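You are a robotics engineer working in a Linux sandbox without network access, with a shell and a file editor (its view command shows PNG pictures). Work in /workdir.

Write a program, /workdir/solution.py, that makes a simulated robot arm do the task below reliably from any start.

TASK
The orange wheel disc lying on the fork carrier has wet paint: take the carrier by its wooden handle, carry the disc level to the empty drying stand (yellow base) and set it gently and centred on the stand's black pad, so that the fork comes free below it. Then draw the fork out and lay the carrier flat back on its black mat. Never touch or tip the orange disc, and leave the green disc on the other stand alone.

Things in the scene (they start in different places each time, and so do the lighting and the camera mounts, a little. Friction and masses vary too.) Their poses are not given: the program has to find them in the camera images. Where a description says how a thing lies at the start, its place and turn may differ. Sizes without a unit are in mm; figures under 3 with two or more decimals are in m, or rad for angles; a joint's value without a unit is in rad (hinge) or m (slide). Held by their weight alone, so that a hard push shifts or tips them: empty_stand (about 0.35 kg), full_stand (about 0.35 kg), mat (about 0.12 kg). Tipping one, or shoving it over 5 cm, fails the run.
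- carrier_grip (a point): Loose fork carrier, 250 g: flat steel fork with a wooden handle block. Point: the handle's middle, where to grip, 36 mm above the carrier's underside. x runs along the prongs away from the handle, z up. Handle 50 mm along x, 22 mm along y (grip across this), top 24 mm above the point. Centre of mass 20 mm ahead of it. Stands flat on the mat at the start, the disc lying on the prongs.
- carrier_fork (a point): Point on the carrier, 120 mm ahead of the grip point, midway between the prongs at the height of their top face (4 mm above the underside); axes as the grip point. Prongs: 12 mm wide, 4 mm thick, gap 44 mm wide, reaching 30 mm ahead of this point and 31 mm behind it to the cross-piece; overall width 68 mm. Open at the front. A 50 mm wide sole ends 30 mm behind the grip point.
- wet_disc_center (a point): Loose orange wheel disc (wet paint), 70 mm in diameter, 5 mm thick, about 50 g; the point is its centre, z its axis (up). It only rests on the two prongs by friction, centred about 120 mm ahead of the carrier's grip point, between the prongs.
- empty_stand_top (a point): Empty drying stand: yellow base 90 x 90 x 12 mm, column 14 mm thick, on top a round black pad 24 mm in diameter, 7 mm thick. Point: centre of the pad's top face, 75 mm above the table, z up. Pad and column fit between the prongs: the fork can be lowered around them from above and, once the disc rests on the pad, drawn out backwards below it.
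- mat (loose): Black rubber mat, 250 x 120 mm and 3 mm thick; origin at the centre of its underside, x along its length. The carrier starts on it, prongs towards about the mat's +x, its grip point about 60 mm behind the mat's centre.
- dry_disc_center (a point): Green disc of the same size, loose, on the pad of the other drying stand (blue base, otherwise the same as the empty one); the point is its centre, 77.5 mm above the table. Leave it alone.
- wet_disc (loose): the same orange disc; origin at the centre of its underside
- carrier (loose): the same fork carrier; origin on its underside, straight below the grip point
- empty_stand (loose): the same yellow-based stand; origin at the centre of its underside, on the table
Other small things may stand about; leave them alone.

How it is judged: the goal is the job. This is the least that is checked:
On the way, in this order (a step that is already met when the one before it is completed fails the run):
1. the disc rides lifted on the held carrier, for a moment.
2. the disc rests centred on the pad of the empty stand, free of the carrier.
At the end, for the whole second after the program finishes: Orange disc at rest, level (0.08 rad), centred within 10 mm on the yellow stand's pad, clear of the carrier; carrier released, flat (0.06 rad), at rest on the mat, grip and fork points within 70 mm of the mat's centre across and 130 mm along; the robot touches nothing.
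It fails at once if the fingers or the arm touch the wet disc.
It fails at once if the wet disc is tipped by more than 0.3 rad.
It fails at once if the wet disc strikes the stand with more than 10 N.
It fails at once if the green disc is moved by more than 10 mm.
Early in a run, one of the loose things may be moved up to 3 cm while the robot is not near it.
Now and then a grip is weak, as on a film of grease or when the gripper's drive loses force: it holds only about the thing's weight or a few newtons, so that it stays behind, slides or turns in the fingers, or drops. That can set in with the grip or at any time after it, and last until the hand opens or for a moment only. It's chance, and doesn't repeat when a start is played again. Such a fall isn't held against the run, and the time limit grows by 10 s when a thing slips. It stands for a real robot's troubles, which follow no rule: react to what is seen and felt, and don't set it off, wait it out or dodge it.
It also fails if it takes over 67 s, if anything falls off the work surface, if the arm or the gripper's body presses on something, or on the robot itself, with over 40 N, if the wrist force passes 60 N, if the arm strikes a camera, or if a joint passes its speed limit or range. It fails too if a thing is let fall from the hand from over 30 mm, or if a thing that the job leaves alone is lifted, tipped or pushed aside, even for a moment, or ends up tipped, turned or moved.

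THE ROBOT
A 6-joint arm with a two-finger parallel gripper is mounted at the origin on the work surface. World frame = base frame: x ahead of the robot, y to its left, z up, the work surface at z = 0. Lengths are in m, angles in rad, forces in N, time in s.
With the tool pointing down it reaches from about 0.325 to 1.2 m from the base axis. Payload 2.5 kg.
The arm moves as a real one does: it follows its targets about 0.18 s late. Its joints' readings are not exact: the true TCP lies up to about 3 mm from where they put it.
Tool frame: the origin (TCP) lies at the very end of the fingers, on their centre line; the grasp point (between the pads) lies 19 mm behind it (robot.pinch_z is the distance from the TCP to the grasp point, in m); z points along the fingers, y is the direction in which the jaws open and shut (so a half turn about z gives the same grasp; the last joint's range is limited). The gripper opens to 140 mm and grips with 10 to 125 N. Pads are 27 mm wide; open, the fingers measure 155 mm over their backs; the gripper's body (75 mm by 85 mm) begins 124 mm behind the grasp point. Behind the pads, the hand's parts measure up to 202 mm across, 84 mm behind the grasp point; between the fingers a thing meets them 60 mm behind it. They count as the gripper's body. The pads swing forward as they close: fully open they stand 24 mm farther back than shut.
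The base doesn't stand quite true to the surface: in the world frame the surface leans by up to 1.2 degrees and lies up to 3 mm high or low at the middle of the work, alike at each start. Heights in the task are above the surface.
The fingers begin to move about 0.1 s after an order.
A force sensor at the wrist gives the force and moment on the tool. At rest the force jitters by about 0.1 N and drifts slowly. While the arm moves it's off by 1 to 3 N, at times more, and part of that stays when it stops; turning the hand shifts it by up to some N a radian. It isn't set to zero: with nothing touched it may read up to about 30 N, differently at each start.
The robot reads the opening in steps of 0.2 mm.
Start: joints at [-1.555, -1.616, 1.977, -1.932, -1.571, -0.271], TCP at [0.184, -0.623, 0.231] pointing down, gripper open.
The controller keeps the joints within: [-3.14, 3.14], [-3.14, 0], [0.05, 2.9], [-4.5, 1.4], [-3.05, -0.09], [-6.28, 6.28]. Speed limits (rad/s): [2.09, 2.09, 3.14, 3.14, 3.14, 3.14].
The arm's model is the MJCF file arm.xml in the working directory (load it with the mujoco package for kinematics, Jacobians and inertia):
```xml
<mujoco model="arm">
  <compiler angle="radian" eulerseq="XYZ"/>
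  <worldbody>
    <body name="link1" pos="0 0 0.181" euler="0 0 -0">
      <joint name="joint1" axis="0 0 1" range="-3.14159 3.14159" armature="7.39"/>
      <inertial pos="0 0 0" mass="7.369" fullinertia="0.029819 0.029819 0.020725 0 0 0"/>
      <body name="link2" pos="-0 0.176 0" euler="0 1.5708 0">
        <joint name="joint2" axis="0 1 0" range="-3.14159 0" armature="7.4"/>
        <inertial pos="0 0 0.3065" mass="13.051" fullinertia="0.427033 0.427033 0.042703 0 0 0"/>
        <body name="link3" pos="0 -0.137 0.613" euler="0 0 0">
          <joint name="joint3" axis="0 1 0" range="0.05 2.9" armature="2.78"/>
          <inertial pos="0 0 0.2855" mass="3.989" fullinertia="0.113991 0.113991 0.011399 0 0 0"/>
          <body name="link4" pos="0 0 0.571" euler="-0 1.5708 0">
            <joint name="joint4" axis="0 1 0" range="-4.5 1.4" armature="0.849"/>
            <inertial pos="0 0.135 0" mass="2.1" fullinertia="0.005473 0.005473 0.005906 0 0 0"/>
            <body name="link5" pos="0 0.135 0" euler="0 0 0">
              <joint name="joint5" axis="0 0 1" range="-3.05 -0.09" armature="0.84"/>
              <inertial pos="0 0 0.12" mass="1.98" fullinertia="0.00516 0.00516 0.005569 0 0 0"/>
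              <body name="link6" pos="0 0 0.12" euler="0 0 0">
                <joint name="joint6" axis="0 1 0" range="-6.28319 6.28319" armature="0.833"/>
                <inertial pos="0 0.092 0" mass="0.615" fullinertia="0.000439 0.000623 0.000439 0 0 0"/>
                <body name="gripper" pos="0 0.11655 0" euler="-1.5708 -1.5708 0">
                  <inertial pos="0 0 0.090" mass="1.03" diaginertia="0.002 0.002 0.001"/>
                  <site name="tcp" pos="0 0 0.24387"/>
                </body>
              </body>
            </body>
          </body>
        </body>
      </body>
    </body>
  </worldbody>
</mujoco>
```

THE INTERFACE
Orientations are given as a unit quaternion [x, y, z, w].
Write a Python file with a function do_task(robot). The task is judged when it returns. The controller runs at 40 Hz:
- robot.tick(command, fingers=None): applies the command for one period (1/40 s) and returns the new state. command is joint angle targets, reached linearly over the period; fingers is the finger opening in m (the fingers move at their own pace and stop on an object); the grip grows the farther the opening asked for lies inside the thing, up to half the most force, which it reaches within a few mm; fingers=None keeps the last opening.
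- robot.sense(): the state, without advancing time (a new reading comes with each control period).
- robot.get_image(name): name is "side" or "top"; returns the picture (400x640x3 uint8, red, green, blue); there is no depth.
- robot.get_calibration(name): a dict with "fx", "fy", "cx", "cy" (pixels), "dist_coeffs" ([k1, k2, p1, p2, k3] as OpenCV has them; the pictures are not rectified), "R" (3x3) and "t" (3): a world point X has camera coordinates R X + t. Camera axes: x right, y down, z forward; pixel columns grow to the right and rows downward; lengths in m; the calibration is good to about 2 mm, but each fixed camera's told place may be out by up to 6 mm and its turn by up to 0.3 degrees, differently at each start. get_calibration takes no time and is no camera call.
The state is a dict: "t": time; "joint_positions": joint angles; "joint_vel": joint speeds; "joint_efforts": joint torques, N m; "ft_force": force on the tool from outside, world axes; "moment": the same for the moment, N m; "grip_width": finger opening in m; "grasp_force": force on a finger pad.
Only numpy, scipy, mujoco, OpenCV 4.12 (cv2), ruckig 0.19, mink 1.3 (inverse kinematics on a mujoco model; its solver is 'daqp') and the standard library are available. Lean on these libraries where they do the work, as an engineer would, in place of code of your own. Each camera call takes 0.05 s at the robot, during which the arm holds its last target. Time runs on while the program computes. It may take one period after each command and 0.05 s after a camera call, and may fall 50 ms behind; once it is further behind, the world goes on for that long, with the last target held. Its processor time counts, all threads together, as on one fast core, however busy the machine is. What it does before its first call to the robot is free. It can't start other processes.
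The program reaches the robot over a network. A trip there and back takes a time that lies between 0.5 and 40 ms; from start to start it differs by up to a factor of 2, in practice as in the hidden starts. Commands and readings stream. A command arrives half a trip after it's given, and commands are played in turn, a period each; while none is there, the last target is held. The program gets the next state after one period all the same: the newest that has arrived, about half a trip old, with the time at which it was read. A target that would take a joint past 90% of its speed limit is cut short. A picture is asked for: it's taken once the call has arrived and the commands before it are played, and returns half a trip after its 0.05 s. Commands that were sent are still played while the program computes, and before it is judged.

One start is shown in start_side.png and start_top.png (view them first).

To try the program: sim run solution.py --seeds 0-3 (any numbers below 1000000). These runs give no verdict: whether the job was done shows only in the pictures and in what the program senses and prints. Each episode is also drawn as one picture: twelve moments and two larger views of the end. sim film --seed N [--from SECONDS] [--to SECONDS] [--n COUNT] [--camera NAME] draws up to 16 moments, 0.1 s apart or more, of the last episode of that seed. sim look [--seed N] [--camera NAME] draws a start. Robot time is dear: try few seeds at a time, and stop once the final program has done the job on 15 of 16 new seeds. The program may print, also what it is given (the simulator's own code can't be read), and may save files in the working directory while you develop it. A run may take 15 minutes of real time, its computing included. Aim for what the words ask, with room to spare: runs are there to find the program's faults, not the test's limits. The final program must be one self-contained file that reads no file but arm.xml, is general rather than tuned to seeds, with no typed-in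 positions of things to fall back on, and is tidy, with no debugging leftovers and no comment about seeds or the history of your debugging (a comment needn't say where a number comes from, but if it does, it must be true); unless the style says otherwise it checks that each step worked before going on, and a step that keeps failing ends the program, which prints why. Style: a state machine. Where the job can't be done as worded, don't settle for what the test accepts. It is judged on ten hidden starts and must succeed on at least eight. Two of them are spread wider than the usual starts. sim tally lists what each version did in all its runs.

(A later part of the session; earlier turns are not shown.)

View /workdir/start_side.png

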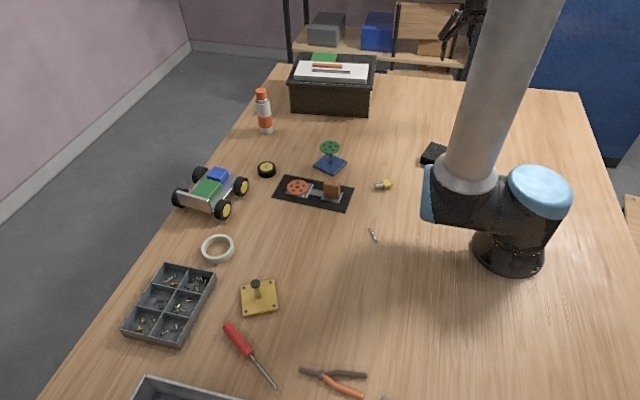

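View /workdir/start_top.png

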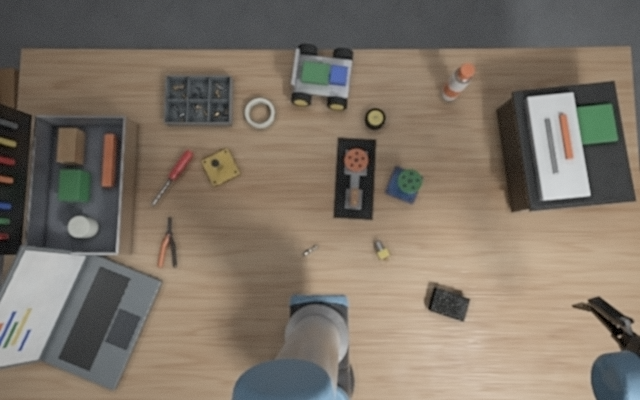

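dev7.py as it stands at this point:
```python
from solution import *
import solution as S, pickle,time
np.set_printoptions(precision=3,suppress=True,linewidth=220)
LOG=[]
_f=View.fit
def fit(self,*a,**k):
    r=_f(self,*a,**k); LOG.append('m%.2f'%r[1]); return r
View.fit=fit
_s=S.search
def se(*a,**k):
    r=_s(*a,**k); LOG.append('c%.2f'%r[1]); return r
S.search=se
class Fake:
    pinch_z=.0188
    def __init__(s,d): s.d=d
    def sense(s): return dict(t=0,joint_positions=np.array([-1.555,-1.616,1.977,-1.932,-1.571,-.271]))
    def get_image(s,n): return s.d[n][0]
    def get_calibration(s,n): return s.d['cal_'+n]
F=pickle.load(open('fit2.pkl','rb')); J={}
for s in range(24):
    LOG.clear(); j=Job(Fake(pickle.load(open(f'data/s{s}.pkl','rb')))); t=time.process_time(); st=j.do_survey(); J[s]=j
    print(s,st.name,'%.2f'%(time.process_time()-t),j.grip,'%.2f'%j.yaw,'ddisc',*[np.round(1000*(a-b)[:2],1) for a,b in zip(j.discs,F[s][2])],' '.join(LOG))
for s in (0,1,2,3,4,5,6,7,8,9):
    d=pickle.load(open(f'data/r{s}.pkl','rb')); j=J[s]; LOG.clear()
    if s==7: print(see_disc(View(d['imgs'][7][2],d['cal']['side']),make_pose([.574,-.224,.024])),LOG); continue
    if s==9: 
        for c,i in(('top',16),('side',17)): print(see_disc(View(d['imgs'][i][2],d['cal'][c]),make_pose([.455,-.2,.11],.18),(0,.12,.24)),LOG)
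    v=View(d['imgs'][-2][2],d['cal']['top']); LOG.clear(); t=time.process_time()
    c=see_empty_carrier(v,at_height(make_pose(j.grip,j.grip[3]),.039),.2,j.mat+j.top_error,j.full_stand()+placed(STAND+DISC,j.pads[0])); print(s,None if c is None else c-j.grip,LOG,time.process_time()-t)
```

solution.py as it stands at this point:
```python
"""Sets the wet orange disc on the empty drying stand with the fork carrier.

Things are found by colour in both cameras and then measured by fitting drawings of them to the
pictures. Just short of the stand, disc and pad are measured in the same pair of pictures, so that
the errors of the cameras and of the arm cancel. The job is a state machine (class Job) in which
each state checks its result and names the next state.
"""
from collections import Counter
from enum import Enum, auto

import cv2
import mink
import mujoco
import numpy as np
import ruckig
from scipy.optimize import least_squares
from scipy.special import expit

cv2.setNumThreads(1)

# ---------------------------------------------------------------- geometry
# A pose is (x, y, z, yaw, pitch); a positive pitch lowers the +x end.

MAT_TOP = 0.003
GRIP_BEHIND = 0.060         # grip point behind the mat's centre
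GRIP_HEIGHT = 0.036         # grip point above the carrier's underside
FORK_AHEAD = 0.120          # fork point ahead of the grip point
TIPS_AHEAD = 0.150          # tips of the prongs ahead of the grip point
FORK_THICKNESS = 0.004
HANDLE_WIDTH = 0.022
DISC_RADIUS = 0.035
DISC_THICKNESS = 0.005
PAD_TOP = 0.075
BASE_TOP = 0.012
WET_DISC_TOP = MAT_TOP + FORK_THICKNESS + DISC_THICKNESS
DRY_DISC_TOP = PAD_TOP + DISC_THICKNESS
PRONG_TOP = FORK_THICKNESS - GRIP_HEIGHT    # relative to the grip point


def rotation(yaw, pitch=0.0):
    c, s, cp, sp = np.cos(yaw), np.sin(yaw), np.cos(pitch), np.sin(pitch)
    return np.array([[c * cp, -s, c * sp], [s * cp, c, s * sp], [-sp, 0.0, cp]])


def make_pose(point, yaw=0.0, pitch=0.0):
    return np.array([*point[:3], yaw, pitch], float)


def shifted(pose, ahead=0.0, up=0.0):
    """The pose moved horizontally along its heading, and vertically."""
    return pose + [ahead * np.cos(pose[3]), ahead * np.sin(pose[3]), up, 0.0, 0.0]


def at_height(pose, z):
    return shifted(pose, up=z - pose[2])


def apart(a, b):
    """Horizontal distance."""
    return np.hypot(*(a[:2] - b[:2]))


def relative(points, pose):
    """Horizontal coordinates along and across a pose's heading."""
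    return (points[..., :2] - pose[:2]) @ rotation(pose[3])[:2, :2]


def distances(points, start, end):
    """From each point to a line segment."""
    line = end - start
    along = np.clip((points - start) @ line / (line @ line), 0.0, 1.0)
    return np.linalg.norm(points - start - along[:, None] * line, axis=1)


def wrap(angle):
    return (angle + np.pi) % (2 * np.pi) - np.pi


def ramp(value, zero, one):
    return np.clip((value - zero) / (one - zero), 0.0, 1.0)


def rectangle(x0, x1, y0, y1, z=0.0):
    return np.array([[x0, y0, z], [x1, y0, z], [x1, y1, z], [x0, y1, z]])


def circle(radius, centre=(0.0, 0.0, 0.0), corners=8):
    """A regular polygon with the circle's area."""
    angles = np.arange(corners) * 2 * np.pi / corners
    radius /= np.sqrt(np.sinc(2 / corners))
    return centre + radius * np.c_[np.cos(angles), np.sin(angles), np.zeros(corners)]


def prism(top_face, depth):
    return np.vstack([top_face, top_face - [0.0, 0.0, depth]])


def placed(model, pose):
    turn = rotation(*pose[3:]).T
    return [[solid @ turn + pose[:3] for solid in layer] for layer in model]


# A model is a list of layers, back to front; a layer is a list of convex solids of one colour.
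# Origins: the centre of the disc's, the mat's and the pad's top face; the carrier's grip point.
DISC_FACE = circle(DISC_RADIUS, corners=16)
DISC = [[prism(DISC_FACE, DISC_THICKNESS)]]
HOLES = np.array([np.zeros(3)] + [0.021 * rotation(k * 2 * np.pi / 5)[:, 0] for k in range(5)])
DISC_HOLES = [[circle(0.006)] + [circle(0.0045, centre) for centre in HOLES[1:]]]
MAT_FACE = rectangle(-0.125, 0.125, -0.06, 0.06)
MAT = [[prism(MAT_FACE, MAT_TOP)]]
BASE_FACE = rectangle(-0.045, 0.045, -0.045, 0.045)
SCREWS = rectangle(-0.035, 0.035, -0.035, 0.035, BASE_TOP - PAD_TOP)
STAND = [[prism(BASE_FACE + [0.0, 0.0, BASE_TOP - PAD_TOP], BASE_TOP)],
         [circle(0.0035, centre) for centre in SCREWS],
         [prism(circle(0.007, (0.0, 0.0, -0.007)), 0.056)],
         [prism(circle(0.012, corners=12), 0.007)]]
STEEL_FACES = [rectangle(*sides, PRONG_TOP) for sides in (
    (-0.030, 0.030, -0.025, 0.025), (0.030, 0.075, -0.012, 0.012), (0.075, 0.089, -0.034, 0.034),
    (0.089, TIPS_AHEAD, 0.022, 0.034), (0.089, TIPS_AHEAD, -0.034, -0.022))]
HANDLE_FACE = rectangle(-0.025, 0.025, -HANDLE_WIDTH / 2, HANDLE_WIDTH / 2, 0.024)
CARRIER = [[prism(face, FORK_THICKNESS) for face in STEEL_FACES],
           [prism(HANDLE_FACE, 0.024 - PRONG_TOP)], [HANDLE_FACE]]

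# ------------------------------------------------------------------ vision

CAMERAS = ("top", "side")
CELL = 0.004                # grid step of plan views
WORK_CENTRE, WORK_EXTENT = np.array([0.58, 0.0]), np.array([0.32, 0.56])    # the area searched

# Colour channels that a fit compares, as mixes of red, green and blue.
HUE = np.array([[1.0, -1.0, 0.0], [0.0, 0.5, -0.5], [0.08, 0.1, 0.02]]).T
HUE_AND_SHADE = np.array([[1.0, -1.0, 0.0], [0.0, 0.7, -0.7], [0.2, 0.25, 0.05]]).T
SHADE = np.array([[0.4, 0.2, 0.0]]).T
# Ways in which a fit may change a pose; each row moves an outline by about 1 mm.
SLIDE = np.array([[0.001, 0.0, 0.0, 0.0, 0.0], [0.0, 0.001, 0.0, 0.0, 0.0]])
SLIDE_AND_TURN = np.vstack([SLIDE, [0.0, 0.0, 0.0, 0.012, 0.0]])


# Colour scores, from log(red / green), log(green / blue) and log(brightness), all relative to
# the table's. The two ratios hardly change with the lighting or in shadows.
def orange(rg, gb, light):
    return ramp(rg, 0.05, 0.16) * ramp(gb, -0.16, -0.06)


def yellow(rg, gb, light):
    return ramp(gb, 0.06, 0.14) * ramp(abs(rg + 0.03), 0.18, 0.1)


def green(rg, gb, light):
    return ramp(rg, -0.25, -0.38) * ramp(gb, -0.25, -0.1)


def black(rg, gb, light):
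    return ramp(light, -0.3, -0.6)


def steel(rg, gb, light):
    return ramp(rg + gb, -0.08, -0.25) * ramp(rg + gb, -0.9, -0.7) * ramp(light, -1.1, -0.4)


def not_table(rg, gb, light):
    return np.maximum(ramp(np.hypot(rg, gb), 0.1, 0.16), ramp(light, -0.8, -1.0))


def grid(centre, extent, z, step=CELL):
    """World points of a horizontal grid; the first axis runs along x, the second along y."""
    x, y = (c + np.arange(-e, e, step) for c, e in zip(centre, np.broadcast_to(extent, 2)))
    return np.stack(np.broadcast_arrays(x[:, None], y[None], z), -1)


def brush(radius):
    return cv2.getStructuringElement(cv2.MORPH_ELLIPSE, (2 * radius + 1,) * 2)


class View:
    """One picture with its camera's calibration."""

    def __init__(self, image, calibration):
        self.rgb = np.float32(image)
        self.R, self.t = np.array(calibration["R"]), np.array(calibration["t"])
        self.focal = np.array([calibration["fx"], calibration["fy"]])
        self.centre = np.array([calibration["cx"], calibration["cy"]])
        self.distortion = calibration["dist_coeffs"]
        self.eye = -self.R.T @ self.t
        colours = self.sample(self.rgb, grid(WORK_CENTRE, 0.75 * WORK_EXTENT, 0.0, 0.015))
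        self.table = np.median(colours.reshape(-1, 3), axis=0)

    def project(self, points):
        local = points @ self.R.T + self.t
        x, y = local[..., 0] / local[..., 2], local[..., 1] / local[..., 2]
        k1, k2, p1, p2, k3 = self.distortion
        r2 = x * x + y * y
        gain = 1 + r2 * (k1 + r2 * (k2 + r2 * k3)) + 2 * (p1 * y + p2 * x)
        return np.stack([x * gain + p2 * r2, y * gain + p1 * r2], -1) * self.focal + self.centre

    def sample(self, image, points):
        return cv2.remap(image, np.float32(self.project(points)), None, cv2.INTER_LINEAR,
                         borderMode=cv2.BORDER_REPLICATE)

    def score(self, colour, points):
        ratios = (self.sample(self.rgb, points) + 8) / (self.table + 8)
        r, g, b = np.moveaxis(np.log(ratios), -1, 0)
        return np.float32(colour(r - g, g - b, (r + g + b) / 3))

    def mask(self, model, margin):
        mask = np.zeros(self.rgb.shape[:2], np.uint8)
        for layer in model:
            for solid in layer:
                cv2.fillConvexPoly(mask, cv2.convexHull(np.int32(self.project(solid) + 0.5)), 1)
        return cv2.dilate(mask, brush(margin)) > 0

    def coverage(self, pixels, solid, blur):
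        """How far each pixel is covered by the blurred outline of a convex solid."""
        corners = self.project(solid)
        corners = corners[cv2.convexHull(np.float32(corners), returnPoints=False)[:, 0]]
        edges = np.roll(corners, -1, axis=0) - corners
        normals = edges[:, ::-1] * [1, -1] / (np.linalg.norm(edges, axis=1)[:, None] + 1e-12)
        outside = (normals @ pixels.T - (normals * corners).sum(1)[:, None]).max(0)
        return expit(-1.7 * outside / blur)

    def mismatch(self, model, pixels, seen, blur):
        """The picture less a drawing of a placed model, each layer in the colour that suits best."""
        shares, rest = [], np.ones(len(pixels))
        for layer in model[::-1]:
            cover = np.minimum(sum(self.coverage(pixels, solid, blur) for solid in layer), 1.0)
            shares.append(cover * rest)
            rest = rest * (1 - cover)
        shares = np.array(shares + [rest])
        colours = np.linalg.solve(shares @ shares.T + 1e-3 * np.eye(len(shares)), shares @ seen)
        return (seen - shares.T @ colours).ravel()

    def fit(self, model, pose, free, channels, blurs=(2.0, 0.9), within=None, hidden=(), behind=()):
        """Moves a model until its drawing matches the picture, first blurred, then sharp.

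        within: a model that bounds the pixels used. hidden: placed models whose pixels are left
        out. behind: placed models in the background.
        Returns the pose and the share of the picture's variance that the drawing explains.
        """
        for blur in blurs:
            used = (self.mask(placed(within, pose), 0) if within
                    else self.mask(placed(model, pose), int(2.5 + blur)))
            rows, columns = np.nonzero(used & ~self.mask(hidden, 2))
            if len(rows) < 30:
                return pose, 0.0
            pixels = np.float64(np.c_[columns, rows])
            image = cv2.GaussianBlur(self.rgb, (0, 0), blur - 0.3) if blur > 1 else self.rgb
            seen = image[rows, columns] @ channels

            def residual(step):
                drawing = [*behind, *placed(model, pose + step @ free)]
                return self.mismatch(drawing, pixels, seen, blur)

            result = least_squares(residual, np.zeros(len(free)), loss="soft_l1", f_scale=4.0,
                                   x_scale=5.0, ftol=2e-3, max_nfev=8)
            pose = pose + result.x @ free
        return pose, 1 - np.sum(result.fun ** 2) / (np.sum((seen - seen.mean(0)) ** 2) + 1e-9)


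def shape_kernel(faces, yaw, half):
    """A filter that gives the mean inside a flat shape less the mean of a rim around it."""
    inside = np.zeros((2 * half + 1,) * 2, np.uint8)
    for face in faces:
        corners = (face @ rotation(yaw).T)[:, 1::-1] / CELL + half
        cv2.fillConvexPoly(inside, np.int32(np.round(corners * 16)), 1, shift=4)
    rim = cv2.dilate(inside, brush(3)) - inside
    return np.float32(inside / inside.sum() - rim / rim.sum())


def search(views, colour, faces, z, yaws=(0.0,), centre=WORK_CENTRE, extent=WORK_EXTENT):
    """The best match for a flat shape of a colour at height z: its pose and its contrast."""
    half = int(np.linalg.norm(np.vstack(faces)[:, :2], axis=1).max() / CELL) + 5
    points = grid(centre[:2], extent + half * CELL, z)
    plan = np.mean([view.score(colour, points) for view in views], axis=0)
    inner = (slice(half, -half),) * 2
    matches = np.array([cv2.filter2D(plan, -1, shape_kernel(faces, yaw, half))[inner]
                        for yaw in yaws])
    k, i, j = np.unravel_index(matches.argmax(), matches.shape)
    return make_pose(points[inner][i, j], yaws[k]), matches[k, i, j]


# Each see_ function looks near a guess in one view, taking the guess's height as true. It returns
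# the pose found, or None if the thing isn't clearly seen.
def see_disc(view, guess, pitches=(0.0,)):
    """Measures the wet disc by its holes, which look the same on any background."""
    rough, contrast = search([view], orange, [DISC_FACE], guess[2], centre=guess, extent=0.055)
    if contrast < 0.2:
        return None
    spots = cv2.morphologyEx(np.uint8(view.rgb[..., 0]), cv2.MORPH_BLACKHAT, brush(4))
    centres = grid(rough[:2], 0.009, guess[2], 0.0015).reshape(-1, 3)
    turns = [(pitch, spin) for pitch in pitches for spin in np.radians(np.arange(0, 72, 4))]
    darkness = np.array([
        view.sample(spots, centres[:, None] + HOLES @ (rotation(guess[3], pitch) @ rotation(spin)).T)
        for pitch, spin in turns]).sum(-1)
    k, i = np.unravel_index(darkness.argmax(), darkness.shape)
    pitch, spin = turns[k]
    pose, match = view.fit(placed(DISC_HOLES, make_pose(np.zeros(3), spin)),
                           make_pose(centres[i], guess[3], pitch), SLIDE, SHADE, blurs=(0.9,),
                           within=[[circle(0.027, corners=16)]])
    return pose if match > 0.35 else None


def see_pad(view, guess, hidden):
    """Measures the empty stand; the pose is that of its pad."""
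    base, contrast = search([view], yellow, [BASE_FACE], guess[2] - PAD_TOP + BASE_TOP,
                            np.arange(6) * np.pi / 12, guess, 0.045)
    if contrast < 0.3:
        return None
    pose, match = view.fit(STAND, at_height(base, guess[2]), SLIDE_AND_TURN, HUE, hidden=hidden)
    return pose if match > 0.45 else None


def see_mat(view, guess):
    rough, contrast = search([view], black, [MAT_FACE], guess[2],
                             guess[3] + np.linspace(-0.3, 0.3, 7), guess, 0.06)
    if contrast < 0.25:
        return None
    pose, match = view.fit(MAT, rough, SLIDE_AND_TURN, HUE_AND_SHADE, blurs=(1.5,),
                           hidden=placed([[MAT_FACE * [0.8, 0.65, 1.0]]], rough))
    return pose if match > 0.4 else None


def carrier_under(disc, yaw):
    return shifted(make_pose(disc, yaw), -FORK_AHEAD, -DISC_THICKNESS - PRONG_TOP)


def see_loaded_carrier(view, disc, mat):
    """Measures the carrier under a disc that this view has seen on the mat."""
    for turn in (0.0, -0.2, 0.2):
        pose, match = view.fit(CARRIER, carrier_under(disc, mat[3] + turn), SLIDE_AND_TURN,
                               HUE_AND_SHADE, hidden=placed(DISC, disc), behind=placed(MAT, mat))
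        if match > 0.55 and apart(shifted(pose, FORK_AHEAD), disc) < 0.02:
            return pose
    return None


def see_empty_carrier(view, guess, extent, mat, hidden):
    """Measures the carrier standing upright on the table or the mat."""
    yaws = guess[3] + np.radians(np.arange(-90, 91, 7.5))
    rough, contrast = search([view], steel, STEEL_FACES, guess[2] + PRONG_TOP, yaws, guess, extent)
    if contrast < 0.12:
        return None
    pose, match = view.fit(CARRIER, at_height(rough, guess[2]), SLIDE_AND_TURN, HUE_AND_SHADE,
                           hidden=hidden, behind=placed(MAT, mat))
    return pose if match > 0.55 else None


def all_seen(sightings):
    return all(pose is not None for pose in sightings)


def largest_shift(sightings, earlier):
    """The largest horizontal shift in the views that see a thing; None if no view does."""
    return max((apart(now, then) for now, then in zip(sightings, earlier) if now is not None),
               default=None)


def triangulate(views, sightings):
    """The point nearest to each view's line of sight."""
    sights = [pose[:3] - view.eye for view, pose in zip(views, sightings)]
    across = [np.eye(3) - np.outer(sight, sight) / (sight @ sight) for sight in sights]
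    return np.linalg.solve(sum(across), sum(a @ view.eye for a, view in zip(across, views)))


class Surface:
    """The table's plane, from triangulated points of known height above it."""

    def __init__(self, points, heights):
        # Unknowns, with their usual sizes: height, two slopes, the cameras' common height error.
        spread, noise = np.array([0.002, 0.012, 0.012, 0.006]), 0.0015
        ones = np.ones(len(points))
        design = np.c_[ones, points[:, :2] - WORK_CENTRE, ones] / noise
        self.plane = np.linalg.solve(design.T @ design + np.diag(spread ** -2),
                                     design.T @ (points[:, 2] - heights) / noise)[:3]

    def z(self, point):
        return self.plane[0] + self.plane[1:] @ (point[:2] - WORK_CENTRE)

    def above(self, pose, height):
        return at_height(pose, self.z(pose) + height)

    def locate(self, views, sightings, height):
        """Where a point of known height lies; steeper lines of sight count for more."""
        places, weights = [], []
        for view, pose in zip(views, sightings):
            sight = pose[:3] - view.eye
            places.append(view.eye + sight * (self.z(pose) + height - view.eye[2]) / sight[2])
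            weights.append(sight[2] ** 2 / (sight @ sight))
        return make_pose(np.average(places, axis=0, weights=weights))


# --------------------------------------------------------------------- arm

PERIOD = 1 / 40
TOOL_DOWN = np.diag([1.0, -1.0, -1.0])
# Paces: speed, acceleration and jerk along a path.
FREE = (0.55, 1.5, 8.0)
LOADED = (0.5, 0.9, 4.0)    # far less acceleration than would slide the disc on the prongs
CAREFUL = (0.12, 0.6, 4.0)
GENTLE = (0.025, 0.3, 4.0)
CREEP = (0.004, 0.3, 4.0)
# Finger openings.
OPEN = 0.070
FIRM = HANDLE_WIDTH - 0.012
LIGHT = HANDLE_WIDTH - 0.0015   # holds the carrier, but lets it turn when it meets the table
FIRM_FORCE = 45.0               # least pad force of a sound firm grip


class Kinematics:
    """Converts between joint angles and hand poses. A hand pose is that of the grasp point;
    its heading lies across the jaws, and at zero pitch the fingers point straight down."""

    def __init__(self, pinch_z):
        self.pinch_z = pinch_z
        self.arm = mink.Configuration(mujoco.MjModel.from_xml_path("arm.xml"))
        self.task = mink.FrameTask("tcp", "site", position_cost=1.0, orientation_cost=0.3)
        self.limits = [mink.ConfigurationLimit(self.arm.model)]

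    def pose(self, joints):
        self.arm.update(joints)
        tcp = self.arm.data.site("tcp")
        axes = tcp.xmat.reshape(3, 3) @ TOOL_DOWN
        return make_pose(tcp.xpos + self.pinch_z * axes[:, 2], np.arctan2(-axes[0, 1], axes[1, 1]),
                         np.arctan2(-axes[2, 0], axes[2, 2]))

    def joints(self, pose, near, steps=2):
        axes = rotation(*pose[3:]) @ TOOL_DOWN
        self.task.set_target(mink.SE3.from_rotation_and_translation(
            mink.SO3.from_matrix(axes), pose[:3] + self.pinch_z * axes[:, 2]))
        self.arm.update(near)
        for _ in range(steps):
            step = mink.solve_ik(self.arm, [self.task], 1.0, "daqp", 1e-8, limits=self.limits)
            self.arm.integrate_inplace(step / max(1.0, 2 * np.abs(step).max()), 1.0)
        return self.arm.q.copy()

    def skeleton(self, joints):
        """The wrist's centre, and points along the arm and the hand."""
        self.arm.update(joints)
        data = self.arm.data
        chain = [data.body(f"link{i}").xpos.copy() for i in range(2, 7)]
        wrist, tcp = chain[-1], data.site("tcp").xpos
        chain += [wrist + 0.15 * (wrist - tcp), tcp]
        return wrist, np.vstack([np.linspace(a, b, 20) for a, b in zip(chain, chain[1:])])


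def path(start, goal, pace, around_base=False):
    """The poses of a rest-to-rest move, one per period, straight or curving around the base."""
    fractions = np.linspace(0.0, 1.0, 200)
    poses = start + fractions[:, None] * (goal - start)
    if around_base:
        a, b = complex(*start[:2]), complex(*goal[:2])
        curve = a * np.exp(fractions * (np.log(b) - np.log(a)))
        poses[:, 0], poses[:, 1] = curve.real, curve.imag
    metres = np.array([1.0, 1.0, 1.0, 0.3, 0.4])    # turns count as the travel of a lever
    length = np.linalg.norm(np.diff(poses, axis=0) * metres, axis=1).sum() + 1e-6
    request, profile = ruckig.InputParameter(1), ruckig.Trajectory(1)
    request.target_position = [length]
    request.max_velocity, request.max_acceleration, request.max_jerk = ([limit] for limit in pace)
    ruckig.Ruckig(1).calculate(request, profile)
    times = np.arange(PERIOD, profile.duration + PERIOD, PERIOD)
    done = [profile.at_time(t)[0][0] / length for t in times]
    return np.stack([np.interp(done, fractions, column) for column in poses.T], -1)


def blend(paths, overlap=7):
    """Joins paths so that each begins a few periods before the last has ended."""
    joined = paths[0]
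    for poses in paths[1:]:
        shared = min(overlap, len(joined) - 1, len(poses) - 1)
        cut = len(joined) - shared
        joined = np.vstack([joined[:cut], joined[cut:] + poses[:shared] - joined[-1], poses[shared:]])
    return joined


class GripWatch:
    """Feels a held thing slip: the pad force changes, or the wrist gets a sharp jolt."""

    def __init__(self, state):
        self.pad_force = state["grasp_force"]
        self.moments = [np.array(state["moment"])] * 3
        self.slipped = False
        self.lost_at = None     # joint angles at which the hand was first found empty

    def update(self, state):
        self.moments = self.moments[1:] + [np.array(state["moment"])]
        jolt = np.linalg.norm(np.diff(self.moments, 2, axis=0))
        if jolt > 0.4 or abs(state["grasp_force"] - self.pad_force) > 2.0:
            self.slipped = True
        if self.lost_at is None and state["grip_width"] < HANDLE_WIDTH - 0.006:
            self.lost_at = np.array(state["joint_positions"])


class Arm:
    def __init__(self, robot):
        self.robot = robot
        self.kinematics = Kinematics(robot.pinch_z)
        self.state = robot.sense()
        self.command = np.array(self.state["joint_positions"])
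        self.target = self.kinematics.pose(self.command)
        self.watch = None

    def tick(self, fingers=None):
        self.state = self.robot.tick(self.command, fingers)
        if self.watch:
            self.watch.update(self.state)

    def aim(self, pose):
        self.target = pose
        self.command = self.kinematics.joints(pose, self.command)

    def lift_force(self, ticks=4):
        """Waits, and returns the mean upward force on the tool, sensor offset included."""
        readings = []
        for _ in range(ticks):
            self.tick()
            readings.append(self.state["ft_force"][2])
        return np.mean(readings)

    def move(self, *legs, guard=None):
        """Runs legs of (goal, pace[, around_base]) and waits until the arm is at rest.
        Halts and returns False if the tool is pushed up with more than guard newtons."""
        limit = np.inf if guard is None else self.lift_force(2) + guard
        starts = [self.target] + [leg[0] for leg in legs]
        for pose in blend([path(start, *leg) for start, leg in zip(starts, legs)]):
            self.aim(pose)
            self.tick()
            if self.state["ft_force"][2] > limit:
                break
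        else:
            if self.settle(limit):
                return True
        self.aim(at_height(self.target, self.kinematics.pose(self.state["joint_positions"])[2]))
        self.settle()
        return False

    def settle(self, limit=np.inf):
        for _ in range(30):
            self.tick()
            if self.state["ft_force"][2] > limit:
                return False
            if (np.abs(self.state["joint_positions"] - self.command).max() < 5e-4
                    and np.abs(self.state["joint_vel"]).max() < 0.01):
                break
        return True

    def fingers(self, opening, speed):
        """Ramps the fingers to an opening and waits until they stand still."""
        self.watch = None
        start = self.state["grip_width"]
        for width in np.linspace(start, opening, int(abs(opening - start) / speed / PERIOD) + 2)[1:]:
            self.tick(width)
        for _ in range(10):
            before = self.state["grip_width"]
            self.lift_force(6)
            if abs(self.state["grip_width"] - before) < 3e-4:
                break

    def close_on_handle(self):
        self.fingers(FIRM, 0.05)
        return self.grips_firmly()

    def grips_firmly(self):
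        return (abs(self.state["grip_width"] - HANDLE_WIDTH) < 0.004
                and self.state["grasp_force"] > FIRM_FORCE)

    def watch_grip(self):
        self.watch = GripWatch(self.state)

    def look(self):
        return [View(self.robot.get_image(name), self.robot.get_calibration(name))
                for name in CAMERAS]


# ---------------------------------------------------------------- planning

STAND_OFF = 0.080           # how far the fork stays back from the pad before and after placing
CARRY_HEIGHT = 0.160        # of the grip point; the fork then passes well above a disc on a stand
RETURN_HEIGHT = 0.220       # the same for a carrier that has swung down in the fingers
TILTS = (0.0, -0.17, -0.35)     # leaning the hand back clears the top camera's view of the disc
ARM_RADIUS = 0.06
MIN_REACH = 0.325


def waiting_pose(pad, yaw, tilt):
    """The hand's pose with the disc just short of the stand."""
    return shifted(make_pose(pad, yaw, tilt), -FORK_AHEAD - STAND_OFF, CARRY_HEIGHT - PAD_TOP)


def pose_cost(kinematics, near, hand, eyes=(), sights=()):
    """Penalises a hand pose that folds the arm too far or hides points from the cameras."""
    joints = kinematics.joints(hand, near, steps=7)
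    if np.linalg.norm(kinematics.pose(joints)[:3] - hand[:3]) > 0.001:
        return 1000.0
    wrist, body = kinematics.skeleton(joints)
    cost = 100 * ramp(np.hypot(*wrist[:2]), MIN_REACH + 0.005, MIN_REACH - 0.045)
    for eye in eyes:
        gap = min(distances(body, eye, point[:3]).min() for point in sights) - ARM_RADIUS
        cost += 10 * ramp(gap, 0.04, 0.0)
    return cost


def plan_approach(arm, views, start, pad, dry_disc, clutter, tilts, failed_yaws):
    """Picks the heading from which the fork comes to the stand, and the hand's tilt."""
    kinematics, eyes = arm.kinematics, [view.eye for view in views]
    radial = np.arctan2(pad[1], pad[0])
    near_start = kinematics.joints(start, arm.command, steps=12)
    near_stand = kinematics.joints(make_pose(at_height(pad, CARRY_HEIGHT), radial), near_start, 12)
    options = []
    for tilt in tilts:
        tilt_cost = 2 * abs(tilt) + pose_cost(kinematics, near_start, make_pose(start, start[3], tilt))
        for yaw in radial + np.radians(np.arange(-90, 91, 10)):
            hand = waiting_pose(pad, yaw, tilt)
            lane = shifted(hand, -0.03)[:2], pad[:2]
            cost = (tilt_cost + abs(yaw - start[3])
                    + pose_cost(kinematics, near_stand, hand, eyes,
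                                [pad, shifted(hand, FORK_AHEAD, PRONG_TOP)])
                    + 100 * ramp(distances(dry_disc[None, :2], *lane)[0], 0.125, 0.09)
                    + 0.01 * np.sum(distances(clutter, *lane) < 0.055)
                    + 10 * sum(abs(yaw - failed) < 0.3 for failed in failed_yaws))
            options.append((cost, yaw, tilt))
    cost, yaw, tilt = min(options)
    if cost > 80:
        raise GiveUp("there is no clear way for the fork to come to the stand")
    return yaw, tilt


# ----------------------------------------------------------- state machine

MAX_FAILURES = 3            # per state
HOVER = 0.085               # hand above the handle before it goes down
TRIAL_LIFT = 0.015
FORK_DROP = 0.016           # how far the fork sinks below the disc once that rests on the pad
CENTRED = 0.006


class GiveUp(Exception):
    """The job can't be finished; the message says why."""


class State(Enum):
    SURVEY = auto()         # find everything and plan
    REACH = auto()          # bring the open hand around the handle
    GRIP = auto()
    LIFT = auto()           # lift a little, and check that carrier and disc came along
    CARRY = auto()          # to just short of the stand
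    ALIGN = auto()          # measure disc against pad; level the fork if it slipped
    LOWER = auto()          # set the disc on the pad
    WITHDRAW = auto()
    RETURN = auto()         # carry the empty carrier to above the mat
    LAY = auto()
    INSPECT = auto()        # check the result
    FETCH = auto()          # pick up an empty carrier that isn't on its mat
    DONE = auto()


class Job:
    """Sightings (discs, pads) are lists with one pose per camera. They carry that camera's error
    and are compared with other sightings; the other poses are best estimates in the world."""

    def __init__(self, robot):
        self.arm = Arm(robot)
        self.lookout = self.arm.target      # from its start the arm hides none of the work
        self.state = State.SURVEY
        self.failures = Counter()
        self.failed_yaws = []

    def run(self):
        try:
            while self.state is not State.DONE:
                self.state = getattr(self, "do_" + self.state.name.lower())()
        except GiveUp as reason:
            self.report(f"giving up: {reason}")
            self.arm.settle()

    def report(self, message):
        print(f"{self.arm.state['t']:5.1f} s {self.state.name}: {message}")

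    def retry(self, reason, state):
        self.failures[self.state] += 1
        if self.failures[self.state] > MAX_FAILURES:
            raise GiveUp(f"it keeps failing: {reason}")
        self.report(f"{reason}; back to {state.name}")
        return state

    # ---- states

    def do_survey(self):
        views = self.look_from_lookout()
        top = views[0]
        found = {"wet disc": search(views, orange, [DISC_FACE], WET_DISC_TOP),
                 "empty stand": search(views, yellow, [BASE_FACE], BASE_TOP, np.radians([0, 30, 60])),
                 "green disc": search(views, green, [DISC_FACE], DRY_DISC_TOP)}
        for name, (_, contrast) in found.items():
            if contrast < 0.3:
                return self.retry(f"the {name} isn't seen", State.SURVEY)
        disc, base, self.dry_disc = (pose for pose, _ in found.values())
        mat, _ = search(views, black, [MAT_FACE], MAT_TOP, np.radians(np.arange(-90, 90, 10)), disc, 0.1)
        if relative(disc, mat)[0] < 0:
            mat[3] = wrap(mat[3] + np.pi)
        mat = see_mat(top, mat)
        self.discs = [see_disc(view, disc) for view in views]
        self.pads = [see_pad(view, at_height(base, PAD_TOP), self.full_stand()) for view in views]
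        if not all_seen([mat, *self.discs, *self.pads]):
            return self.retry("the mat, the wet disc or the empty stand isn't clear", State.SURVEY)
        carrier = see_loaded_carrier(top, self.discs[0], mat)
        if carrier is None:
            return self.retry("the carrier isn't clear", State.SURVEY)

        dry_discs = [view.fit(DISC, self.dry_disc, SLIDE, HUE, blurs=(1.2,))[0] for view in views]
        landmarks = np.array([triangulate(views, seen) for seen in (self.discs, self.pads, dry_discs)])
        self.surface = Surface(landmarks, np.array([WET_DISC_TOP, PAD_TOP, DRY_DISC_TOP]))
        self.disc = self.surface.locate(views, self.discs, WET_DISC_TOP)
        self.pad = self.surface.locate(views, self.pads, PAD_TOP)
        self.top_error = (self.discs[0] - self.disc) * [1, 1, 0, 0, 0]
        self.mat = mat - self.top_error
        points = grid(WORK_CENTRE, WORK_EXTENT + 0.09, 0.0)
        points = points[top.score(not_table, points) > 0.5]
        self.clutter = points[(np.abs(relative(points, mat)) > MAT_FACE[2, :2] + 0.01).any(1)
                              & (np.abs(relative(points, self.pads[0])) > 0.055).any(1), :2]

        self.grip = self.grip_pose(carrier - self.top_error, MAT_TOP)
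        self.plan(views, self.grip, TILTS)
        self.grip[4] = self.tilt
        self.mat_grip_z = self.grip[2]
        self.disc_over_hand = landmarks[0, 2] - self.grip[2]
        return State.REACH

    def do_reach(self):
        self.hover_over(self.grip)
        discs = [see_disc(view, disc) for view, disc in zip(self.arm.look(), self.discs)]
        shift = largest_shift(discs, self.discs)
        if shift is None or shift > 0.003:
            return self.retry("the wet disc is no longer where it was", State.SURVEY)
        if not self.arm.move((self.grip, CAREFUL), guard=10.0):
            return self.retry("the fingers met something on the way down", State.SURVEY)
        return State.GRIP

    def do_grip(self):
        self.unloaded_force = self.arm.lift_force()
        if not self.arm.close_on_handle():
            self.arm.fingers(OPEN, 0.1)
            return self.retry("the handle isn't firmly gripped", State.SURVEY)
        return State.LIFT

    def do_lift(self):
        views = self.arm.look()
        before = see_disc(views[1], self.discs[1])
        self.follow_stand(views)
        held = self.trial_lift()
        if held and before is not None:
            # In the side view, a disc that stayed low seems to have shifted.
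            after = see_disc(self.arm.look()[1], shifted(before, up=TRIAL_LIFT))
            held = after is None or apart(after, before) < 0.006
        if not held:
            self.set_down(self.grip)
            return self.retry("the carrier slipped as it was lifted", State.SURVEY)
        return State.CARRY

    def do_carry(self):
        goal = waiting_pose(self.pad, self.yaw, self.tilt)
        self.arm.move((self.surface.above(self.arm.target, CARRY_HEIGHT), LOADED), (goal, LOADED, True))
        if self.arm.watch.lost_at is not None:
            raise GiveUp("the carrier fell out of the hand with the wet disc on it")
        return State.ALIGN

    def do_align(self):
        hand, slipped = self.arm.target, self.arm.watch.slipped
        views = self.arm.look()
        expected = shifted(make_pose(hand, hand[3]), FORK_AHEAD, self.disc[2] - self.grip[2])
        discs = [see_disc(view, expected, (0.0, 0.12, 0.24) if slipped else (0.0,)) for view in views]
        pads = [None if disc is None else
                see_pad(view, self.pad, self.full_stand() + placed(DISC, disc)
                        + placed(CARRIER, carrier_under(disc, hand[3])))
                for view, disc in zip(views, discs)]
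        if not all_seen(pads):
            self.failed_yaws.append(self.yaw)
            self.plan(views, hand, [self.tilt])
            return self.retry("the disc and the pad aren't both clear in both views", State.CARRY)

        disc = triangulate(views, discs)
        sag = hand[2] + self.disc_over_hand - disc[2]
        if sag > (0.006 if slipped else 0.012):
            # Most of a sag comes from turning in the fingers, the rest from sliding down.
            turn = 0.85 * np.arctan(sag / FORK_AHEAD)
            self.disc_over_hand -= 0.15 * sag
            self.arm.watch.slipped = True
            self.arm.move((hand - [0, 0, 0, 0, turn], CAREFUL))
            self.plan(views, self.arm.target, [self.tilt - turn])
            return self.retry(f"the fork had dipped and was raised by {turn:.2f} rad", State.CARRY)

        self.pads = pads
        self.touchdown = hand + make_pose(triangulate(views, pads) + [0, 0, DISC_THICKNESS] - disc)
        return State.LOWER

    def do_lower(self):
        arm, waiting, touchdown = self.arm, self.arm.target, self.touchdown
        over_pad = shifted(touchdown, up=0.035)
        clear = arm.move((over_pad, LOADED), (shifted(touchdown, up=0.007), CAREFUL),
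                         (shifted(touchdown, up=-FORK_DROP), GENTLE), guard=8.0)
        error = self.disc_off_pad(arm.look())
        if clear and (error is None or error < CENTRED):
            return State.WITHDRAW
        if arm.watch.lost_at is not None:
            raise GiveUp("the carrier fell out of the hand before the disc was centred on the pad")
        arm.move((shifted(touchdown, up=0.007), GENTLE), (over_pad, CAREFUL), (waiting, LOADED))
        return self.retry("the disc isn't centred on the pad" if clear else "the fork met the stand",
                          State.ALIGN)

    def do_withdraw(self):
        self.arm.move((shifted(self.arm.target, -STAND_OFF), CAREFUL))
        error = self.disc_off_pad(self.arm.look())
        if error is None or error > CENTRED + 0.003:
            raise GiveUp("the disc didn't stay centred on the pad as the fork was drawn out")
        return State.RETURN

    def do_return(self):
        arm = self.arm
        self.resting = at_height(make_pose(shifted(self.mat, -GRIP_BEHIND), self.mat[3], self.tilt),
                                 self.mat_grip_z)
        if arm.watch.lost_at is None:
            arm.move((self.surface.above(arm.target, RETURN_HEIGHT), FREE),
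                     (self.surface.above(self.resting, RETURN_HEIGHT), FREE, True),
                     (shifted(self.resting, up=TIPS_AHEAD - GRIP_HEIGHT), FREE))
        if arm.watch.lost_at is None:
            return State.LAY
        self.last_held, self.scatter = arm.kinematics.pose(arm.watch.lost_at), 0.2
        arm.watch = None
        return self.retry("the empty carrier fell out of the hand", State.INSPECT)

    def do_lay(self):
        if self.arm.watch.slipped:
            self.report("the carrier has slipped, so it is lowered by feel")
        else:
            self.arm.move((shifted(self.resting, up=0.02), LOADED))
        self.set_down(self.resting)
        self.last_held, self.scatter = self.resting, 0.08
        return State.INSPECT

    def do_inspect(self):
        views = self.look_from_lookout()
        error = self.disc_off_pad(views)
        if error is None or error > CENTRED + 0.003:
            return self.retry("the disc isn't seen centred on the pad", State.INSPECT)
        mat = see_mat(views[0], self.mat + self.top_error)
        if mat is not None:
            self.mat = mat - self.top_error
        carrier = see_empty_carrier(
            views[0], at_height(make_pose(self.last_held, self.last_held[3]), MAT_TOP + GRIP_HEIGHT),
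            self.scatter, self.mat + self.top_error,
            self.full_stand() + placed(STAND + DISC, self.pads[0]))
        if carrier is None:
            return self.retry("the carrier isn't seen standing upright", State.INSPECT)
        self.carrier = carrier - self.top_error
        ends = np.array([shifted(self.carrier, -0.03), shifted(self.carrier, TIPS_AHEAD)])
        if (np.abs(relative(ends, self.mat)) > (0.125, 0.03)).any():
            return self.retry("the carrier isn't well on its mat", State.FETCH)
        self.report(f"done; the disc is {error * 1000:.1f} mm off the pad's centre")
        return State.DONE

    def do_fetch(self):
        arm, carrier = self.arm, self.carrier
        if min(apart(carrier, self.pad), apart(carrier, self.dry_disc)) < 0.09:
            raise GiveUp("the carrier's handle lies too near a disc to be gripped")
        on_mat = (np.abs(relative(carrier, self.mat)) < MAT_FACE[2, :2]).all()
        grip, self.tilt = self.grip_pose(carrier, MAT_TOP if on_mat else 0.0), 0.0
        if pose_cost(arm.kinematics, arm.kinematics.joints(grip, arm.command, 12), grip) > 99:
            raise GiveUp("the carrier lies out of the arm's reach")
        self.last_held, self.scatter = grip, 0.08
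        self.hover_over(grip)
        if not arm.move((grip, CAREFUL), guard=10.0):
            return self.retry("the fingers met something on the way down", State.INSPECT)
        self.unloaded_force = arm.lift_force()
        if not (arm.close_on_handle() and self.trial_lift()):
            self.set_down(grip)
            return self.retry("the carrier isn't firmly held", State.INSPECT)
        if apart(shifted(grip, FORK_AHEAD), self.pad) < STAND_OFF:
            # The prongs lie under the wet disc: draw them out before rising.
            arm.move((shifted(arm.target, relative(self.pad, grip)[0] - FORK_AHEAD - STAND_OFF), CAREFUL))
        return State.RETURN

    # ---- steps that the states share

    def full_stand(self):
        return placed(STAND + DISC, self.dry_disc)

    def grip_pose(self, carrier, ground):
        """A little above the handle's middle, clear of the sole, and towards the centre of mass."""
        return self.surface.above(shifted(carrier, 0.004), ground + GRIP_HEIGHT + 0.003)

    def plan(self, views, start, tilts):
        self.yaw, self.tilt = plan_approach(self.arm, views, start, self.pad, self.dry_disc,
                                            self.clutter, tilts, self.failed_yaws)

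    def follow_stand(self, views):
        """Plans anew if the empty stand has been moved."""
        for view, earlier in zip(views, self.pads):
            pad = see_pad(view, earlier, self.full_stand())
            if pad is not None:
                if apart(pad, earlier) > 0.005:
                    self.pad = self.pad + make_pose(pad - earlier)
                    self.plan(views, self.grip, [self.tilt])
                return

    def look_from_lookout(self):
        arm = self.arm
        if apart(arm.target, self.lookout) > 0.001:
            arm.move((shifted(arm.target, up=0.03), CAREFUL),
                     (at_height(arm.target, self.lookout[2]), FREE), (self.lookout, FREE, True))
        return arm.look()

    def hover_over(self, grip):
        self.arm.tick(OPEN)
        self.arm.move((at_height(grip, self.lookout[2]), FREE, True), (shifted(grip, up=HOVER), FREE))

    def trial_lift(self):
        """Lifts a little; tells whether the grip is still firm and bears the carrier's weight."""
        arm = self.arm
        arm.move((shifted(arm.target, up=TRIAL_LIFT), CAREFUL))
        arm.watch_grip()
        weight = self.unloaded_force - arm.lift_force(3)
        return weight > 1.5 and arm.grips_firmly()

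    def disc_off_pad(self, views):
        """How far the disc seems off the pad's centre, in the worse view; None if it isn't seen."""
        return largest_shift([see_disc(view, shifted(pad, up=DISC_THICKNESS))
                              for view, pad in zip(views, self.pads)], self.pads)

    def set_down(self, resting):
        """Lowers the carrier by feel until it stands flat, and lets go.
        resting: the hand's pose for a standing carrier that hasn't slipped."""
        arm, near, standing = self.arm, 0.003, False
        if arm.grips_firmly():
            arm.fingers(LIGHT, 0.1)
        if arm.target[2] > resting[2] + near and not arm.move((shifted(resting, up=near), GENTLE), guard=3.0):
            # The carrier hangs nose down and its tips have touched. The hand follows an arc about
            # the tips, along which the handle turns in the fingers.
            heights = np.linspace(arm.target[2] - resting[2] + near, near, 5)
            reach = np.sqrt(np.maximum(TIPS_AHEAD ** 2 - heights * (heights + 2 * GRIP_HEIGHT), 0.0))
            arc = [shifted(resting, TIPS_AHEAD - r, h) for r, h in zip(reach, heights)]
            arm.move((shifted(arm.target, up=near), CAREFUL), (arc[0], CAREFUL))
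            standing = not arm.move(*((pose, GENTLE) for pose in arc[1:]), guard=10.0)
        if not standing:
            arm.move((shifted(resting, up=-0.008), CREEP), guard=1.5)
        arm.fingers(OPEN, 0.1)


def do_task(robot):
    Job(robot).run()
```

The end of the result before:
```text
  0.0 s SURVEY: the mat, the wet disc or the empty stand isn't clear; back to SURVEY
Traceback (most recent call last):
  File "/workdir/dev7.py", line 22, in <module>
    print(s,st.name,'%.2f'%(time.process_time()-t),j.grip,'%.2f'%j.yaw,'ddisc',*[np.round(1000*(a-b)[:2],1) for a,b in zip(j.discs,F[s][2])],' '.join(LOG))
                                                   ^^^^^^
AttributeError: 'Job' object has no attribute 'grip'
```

```bash
cd /workdir; sed -i 's/st=j.do_survey(); J\[s\]=j/st=j.do_survey(); J[s]=j\n    if st.name!="REACH": print(LOG,j.discs,j.pads); continue/' dev7.py; OMP_NUM_THREADS=1 python dev7.py 2>&1 | head -8
```

```text
  0.0 s SURVEY: the mat, the wet disc or the empty stand isn't clear; back to SURVEY
['c0.57', 'c0.63', 'c0.78', 'c0.57', 'c0.60', 'm0.97', 'c0.73', 'm0.95', 'c0.57', 'm0.02', 'c0.79', 'm0.83', 'c0.80', 'm0.82'] [array([ 0.573, -0.333,  0.012,  0.   ,  0.   ]), None] [array([0.646, 0.232, 0.075, 0.317, 0.   ]), array([0.637, 0.23 , 0.075, 0.323, 0.   ])]
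1 REACH 1.22 [ 0.484 -0.331  0.04   0.095  0.   ] 0.09 ddisc [-0. -0.] [-0.1  0.1] c0.64 c0.69 c0.80 c0.63 c0.62 m0.94 c0.72 m0.94 c0.62 m0.86 c0.83 m0.74 c0.77 m0.88 m0.92 m0.70 m0.61
2 REACH 1.23 [ 0.49  -0.298  0.037 -0.097  0.   ] 0.11 ddisc [0.1 0.1] [0.  0.1] c0.62 c0.67 c0.76 c0.60 c0.62 m0.94 c0.74 m0.93 c0.63 m0.89 c0.75 m0.72 c0.69 m0.68 m0.91 m0.75 m0.84
3 REACH 0.85 [ 0.428  0.269  0.044 -0.241  0.   ] -0.10 ddisc [-0. -0.] [-0. -0.] c0.73 c0.57 c0.85 c0.56 c0.64 m0.97 c0.72 m0.97 c0.74 m0.95 c0.60 m0.69 c0.67 m0.75 m0.90 m0.76 m0.74
4 REACH 1.06 [ 0.482  0.078  0.041 -0.156  0.   ] 0.08 ddisc [-0. -0.] [-0.  -0.1] c0.70 c0.59 c0.85 c0.60 c0.59 m0.85 c0.75 m0.87 c0.68 m0.89 c0.73 m0.75 c0.75 m0.65 m0.89 m0.66 m0.75
5 REACH 0.94 [ 0.396  0.294  0.045  0.24  -0.17 ] 0.42 ddisc [-0.  0.] [-0.  0.] c0.75 c0.70 c0.82 c0.61 c0.64 m0.96 c0.70 m0.97 c0.83 m0.95 c0.77 m0.82 c0.68 m0.82 m0.81 m0.72 m0.80
6 REACH 1.01 [ 0.494 -0.306  0.041 -0.125 -0.17 ] -0.15 ddisc [-0.  0.] [0.  0.1] c0.59 c0.69 c0.84 c0.56 c0.54 m0.94 c0.72 m0.95 c0.56 m0.84 c0.82 m0.78 c0.75 m0.70 m0.80 m0.78 m0.74
```

```bash
cd /workdir; python - <<'E'
s=open('solution.py').read()
s=s.replace("""    spots = cv2.morphologyEx(np.uint8(view.rgb[..., 0]), cv2.MORPH_BLACKHAT, brush(4))
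""","""    spots = cv2.morphologyEx(view.rgb[..., 0].copy(), cv2.MORPH_BLACKHAT, brush(4))
    spots = np.log(spots + 4)       # six faint spots must outweigh a few very dark ones
""").replace("grid(rough[:2], 0.009,","grid(rough[:2], 0.012,")
open('solution.py','w').write(s)
E
OMP_NUM_THREADS=1 python dev7.py 2>&1; python - <<'E'
from solution import *
import pickle
F=pickle.load(open('fit2.pkl','rb'))
for s in range(24):
    d=pickle.load(open(f'data/s{s}.pkl','rb'))
    print(*[np.round(1000*(search([View(d[c][0],d['cal_'+c])],orange,[DISC_FACE],.012,centre=F[s][2][i],extent=.055)[0]-F[s][2][i])[:2]) for i,c in enumerate(CAMERAS)],end=' | ')
E
```

```text
0 REACH 0.78 [ 0.456 -0.305  0.036 -0.245  0.   ] -0.18 ddisc [ 0.1 -0. ] [-0. -0.] c0.57 c0.63 c0.78 c0.57 c0.60 m0.97 c0.73 m0.93 c0.57 m0.86 c0.79 m0.83 c0.80 m0.82 m0.79 m0.71 m0.82
1 REACH 0.83 [ 0.484 -0.331  0.04   0.095  0.   ] 0.09 ddisc [-0. -0.] [-0.1  0.1] c0.64 c0.69 c0.80 c0.63 c0.62 m0.94 c0.72 m0.94 c0.62 m0.86 c0.83 m0.74 c0.77 m0.88 m0.92 m0.70 m0.61
2 REACH 0.85 [ 0.49  -0.298  0.037 -0.097  0.   ] 0.11 ddisc [0.1 0.1] [0.  0.1] c0.62 c0.67 c0.76 c0.60 c0.62 m0.94 c0.74 m0.93 c0.63 m0.89 c0.75 m0.72 c0.69 m0.68 m0.91 m0.75 m0.84
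3 REACH 0.80 [ 0.428  0.269  0.044 -0.241  0.   ] -0.10 ddisc [-0. -0.] [-0. -0.] c0.73 c0.57 c0.85 c0.56 c0.64 m0.97 c0.72 m0.97 c0.74 m0.95 c0.60 m0.69 c0.67 m0.75 m0.90 m0.76 m0.74
4 REACH 0.84 [ 0.482  0.078  0.041 -0.156  0.   ] 0.08 ddisc [-0. -0.] [-0.  -0.1] c0.70 c0.59 c0.85 c0.60 c0.59 m0.85 c0.75 m0.87 c0.68 m0.89 c0.73 m0.75 c0.75 m0.65 m0.89 m0.66 m0.75
5 REACH 0.80 [ 0.396  0.294  0.045  0.24  -0.17 ] 0.42 ddisc [-0.  0.] [-0.  0.] c0.75 c0.70 c0.82 c0.61 c0.64 m0.96 c0.70 m0.97 c0.83 m0.95 c0.77 m0.82 c0.68 m0.82 m0.81 m0.72 m0.80
6 REACH 0.79 [ 0.494 -0.306  0.041 -0.125 -0.17 ] -0.15 ddisc [-0.  0.] [0.1 0. ] c0.59 c0.69 c0.84 c0.56 c0.54 m0.94 c0.72 m0.95 c0.56 m0.84 c0.82 m0.78 c0.75 m0.70 m0.80 m0.78 m0.74
7 REACH 0.81 [ 0.457 -0.19   0.042 -0.292 -0.17 ] -0.31 ddisc [-0.  0.] [-0. -0.] c0.66 c0.70 c0.85 c0.60 c0.58 m0.96 c0.74 m0.96 c0.61 m0.91 c0.78 m0.73 c0.72 m0.62 m0.83 m0.67 m0.74
8 REACH 0.81 [ 0.569 -0.08   0.043  0.13   0.   ] 0.26 ddisc [ 0. -0.] [0.  0.1] c0.65 c0.62 c0.84 c0.62 c0.60 m0.97 c0.74 m0.91 c0.61 m0.90 c0.82 m0.77 c0.60 m0.79 m0.87 m0.75 m0.75
9 REACH 0.87 [0.387 0.257 0.048 0.129 0.   ] 0.15 ddisc [-0.1 -0. ] [ 0. -0.] c0.68 c0.56 c0.65 c0.50 c0.59 m0.97 c0.79 m0.95 c0.72 m0.95 c0.76 m0.76 c0.65 m0.56 m0.80 m0.77 m0.73
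10 REACH 0.92 [0.512 0.19  0.043 0.224 0.   ] 0.37 ddisc [ 0. -0.] [-0. -0.] c0.75 c0.57 c0.67 c0.53 c0.62 m0.95 c0.77 m0.92 c0.75 m0.92 c0.70 m0.78 c0.69 m0.79 m0.85 m0.70 m0.86
11 REACH 0.89 [ 0.505 -0.071  0.042  0.019  0.   ] -0.03 ddisc [0. 0.] [0. 0.] c0.61 c0.57 c0.74 c0.57 c0.73 m0.89 c0.74 m0.85 c0.69 m0.84 c0.66 m0.75 c0.63 m0.72 m0.88 m0.71 m0.64
12 REACH 0.92 [ 0.521  0.092  0.041 -0.223  0.   ] 0.37 ddisc [-0.1 -0. ] [0. 0.] c0.70 c0.53 c0.88 c0.59 c0.60 m0.96 c0.74 m0.94 c0.67 m0.92 c0.68 m0.84 c0.52 m0.85 m0.85 m0.71 m0.76
13 REACH 0.87 [ 0.42  -0.217  0.043  0.06   0.   ] 0.10 ddisc [-0.1 -0. ] [-0.1  0. ] c0.59 c0.69 c0.82 c0.68 c0.70 m0.92 c0.74 m0.81 c0.60 m0.81 c0.78 m0.69 c0.72 m0.71 m0.89 m0.80 m0.69
14 REACH 1.02 [0.413 0.357 0.05  0.251 0.   ] 0.18 ddisc [ 0.1 -0. ] [-0. -0.] c0.70 c0.59 c0.88 c0.53 c0.59 m0.94 c0.74 m0.93 c0.79 m0.93 c0.76 m0.76 c0.62 m0.81 m0.79 m0.76 m0.73
15 REACH 1.06 [0.486 0.236 0.044 0.123 0.   ] 0.04 ddisc [-0.1 -0. ] [0. 0.] c0.76 c0.58 c0.85 c0.51 c0.52 m0.97 c0.81 m0.95 c0.77 m0.94 c0.74 m0.81 c0.51 m0.84 m0.84 m0.74 m0.75
16 REACH 1.05 [ 0.542 -0.205  0.04  -0.072  0.   ] -0.03 ddisc [ 0. -0.] [ 0.1 -0.1] c0.57 c0.70 c0.81 c0.51 c0.63 m0.97 c0.72 m0.95 c0.59 m0.92 c0.75 m0.74 c0.70 m0.81 m0.94 m0.75 m0.66
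17 REACH 1.01 [ 0.473  0.074  0.044 -0.023  0.   ] 0.04 ddisc [ 0. -0.] [ 0. -0.] c0.62 c0.69 c0.71 c0.56 c0.65 m0.92 c0.72 m0.96 c0.68 m0.94 c0.72 m0.76 c0.66 m0.73 m0.79 m0.80 m0.74
18 REACH 1.06 [0.442 0.372 0.047 0.17  0.   ] 0.17 ddisc [-0. -0.] [-0.  0.] c0.76 c0.52 c0.76 c0.60 c0.61 m0.95 c0.71 m0.97 c0.80 m0.93 c0.63 m0.85 c0.50 m0.73 m0.70 m0.81 m0.78
19 REACH 1.04 [ 0.524  0.205  0.044 -0.269  0.   ] 0.24 ddisc [0. 0.] [-0.  -0.1] c0.70 c0.73 c0.85 c0.50 c0.60 m0.96 c0.81 m0.95 c0.68 m0.93 c0.77 m0.81 c0.67 m0.78 m0.93 m0.76 m0.65
20 REACH 1.10 [ 0.394 -0.388  0.042  0.064  0.   ] -0.00 ddisc [ 0. -0.] [-0.1  0.1] c0.58 c0.70 c0.85 c0.48 c0.40 m0.95 c0.70 m0.96 c0.59 m0.82 c0.75 m0.79 c0.72 m0.79 m0.89 m0.79 m0.68
21 REACH 0.96 [ 0.477 -0.134  0.041 -0.304 -0.17 ] -0.14 ddisc [-0.  0.] [ 0.2 -0. ] c0.57 c0.71 c0.75 c0.54 c0.57 m0.97 c0.74 m0.96 c0.61 m0.86 c0.81 m0.76 c0.74 m0.65 m0.87 m0.73 m0.71
22 REACH 0.93 [ 0.46  -0.195  0.04   0.071 -0.17 ] 0.36 ddisc [ 0. -0.] [0.1 0. ] c0.71 c0.73 c0.86 c0.53 c0.58 m0.93 c0.76 m0.95 c0.65 m0.88 c0.78 m0.84 c0.74 m0.75 m0.85 m0.76 m0.74
23 REACH 1.14 [ 0.527 -0.047  0.041 -0.238  0.   ] -0.10 ddisc [0. 0.] [-0. -0.] c0.68 c0.55 c0.76 c0.56 c0.58 m0.95 c0.77 m0.96 c0.62 m0.92 c0.65 m0.79 c0.59 m0.73 m0.88 m0.66 m0.76
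0 None ['c0.37', 'm0.32'] 0.5605141289999978
1 None ['c0.61', 'm0.41'] 0.5942050730000012
2 None ['c0.51', 'm0.47'] 0.5483858539999993
3 [-0.004 -0.002 -0.005  0.01   0.   ] ['c0.57', 'm0.73'] 0.47665154599999937
4 None ['c0.40', 'm0.20'] 0.5151379280000015
5 [-0.004  0.002 -0.006 -0.016  0.17 ] ['c0.47', 'm0.72'] 0.35287328600000123
6 [-0.004 -0.002 -0.002  0.013  0.17 ] ['c0.35', 'm0.72'] 0.3494139390000015
[ 0.574 -0.22   0.024  0.     0.   ] ['c0.68', 'm0.67']
8 None ['c0.39', 'm0.13'] 0.3968555980000019
[ 0.457 -0.201  0.11   0.18   0.24 ] ['c0.83', 'm0.97']
[ 0.452 -0.174  0.11   0.18   0.12 ] ['c0.83', 'm0.97', 'c0.80', 'm0.86']
9 None ['c0.39', 'm0.19'] 0.4309636569999995
[5. 1.] [  1. -11.] | [5. 1.] [ 5. -3.] | [ 5. -3.] [ 5. -3.] | [ 5. -3.] [ 1. -3.] | [5. 1.] [ 5. -3.] | [5. 1.] [1. 1.] | [5. 1.] [ 1. 13.] | [ 5. -3.] [ 1. -7.] | [5. 1.] [1. 9.] | [5. 1.] [5. 1.] | [5. 1.] [1. 5.] | [ 5. -3.] [5. 1.] | [ 5. -3.] [ 1. -7.] | [5. 1.] [ 1. 13.] | [ 5. -3.] [ 1. -3.] | [1. 1.] [1. 1.] | [ 5. -3.] [  1. -11.] | [5. 1.] [1. 1.] | [5. 1.] [1. 1.] | [5. 1.] [5. 1.] | [5. 1.] [ 1. 13.] | [5. 1.] [1. 9.] | [5. 1.] [ 5. -3.] | [5. 1.] [  1. -11.] |
```

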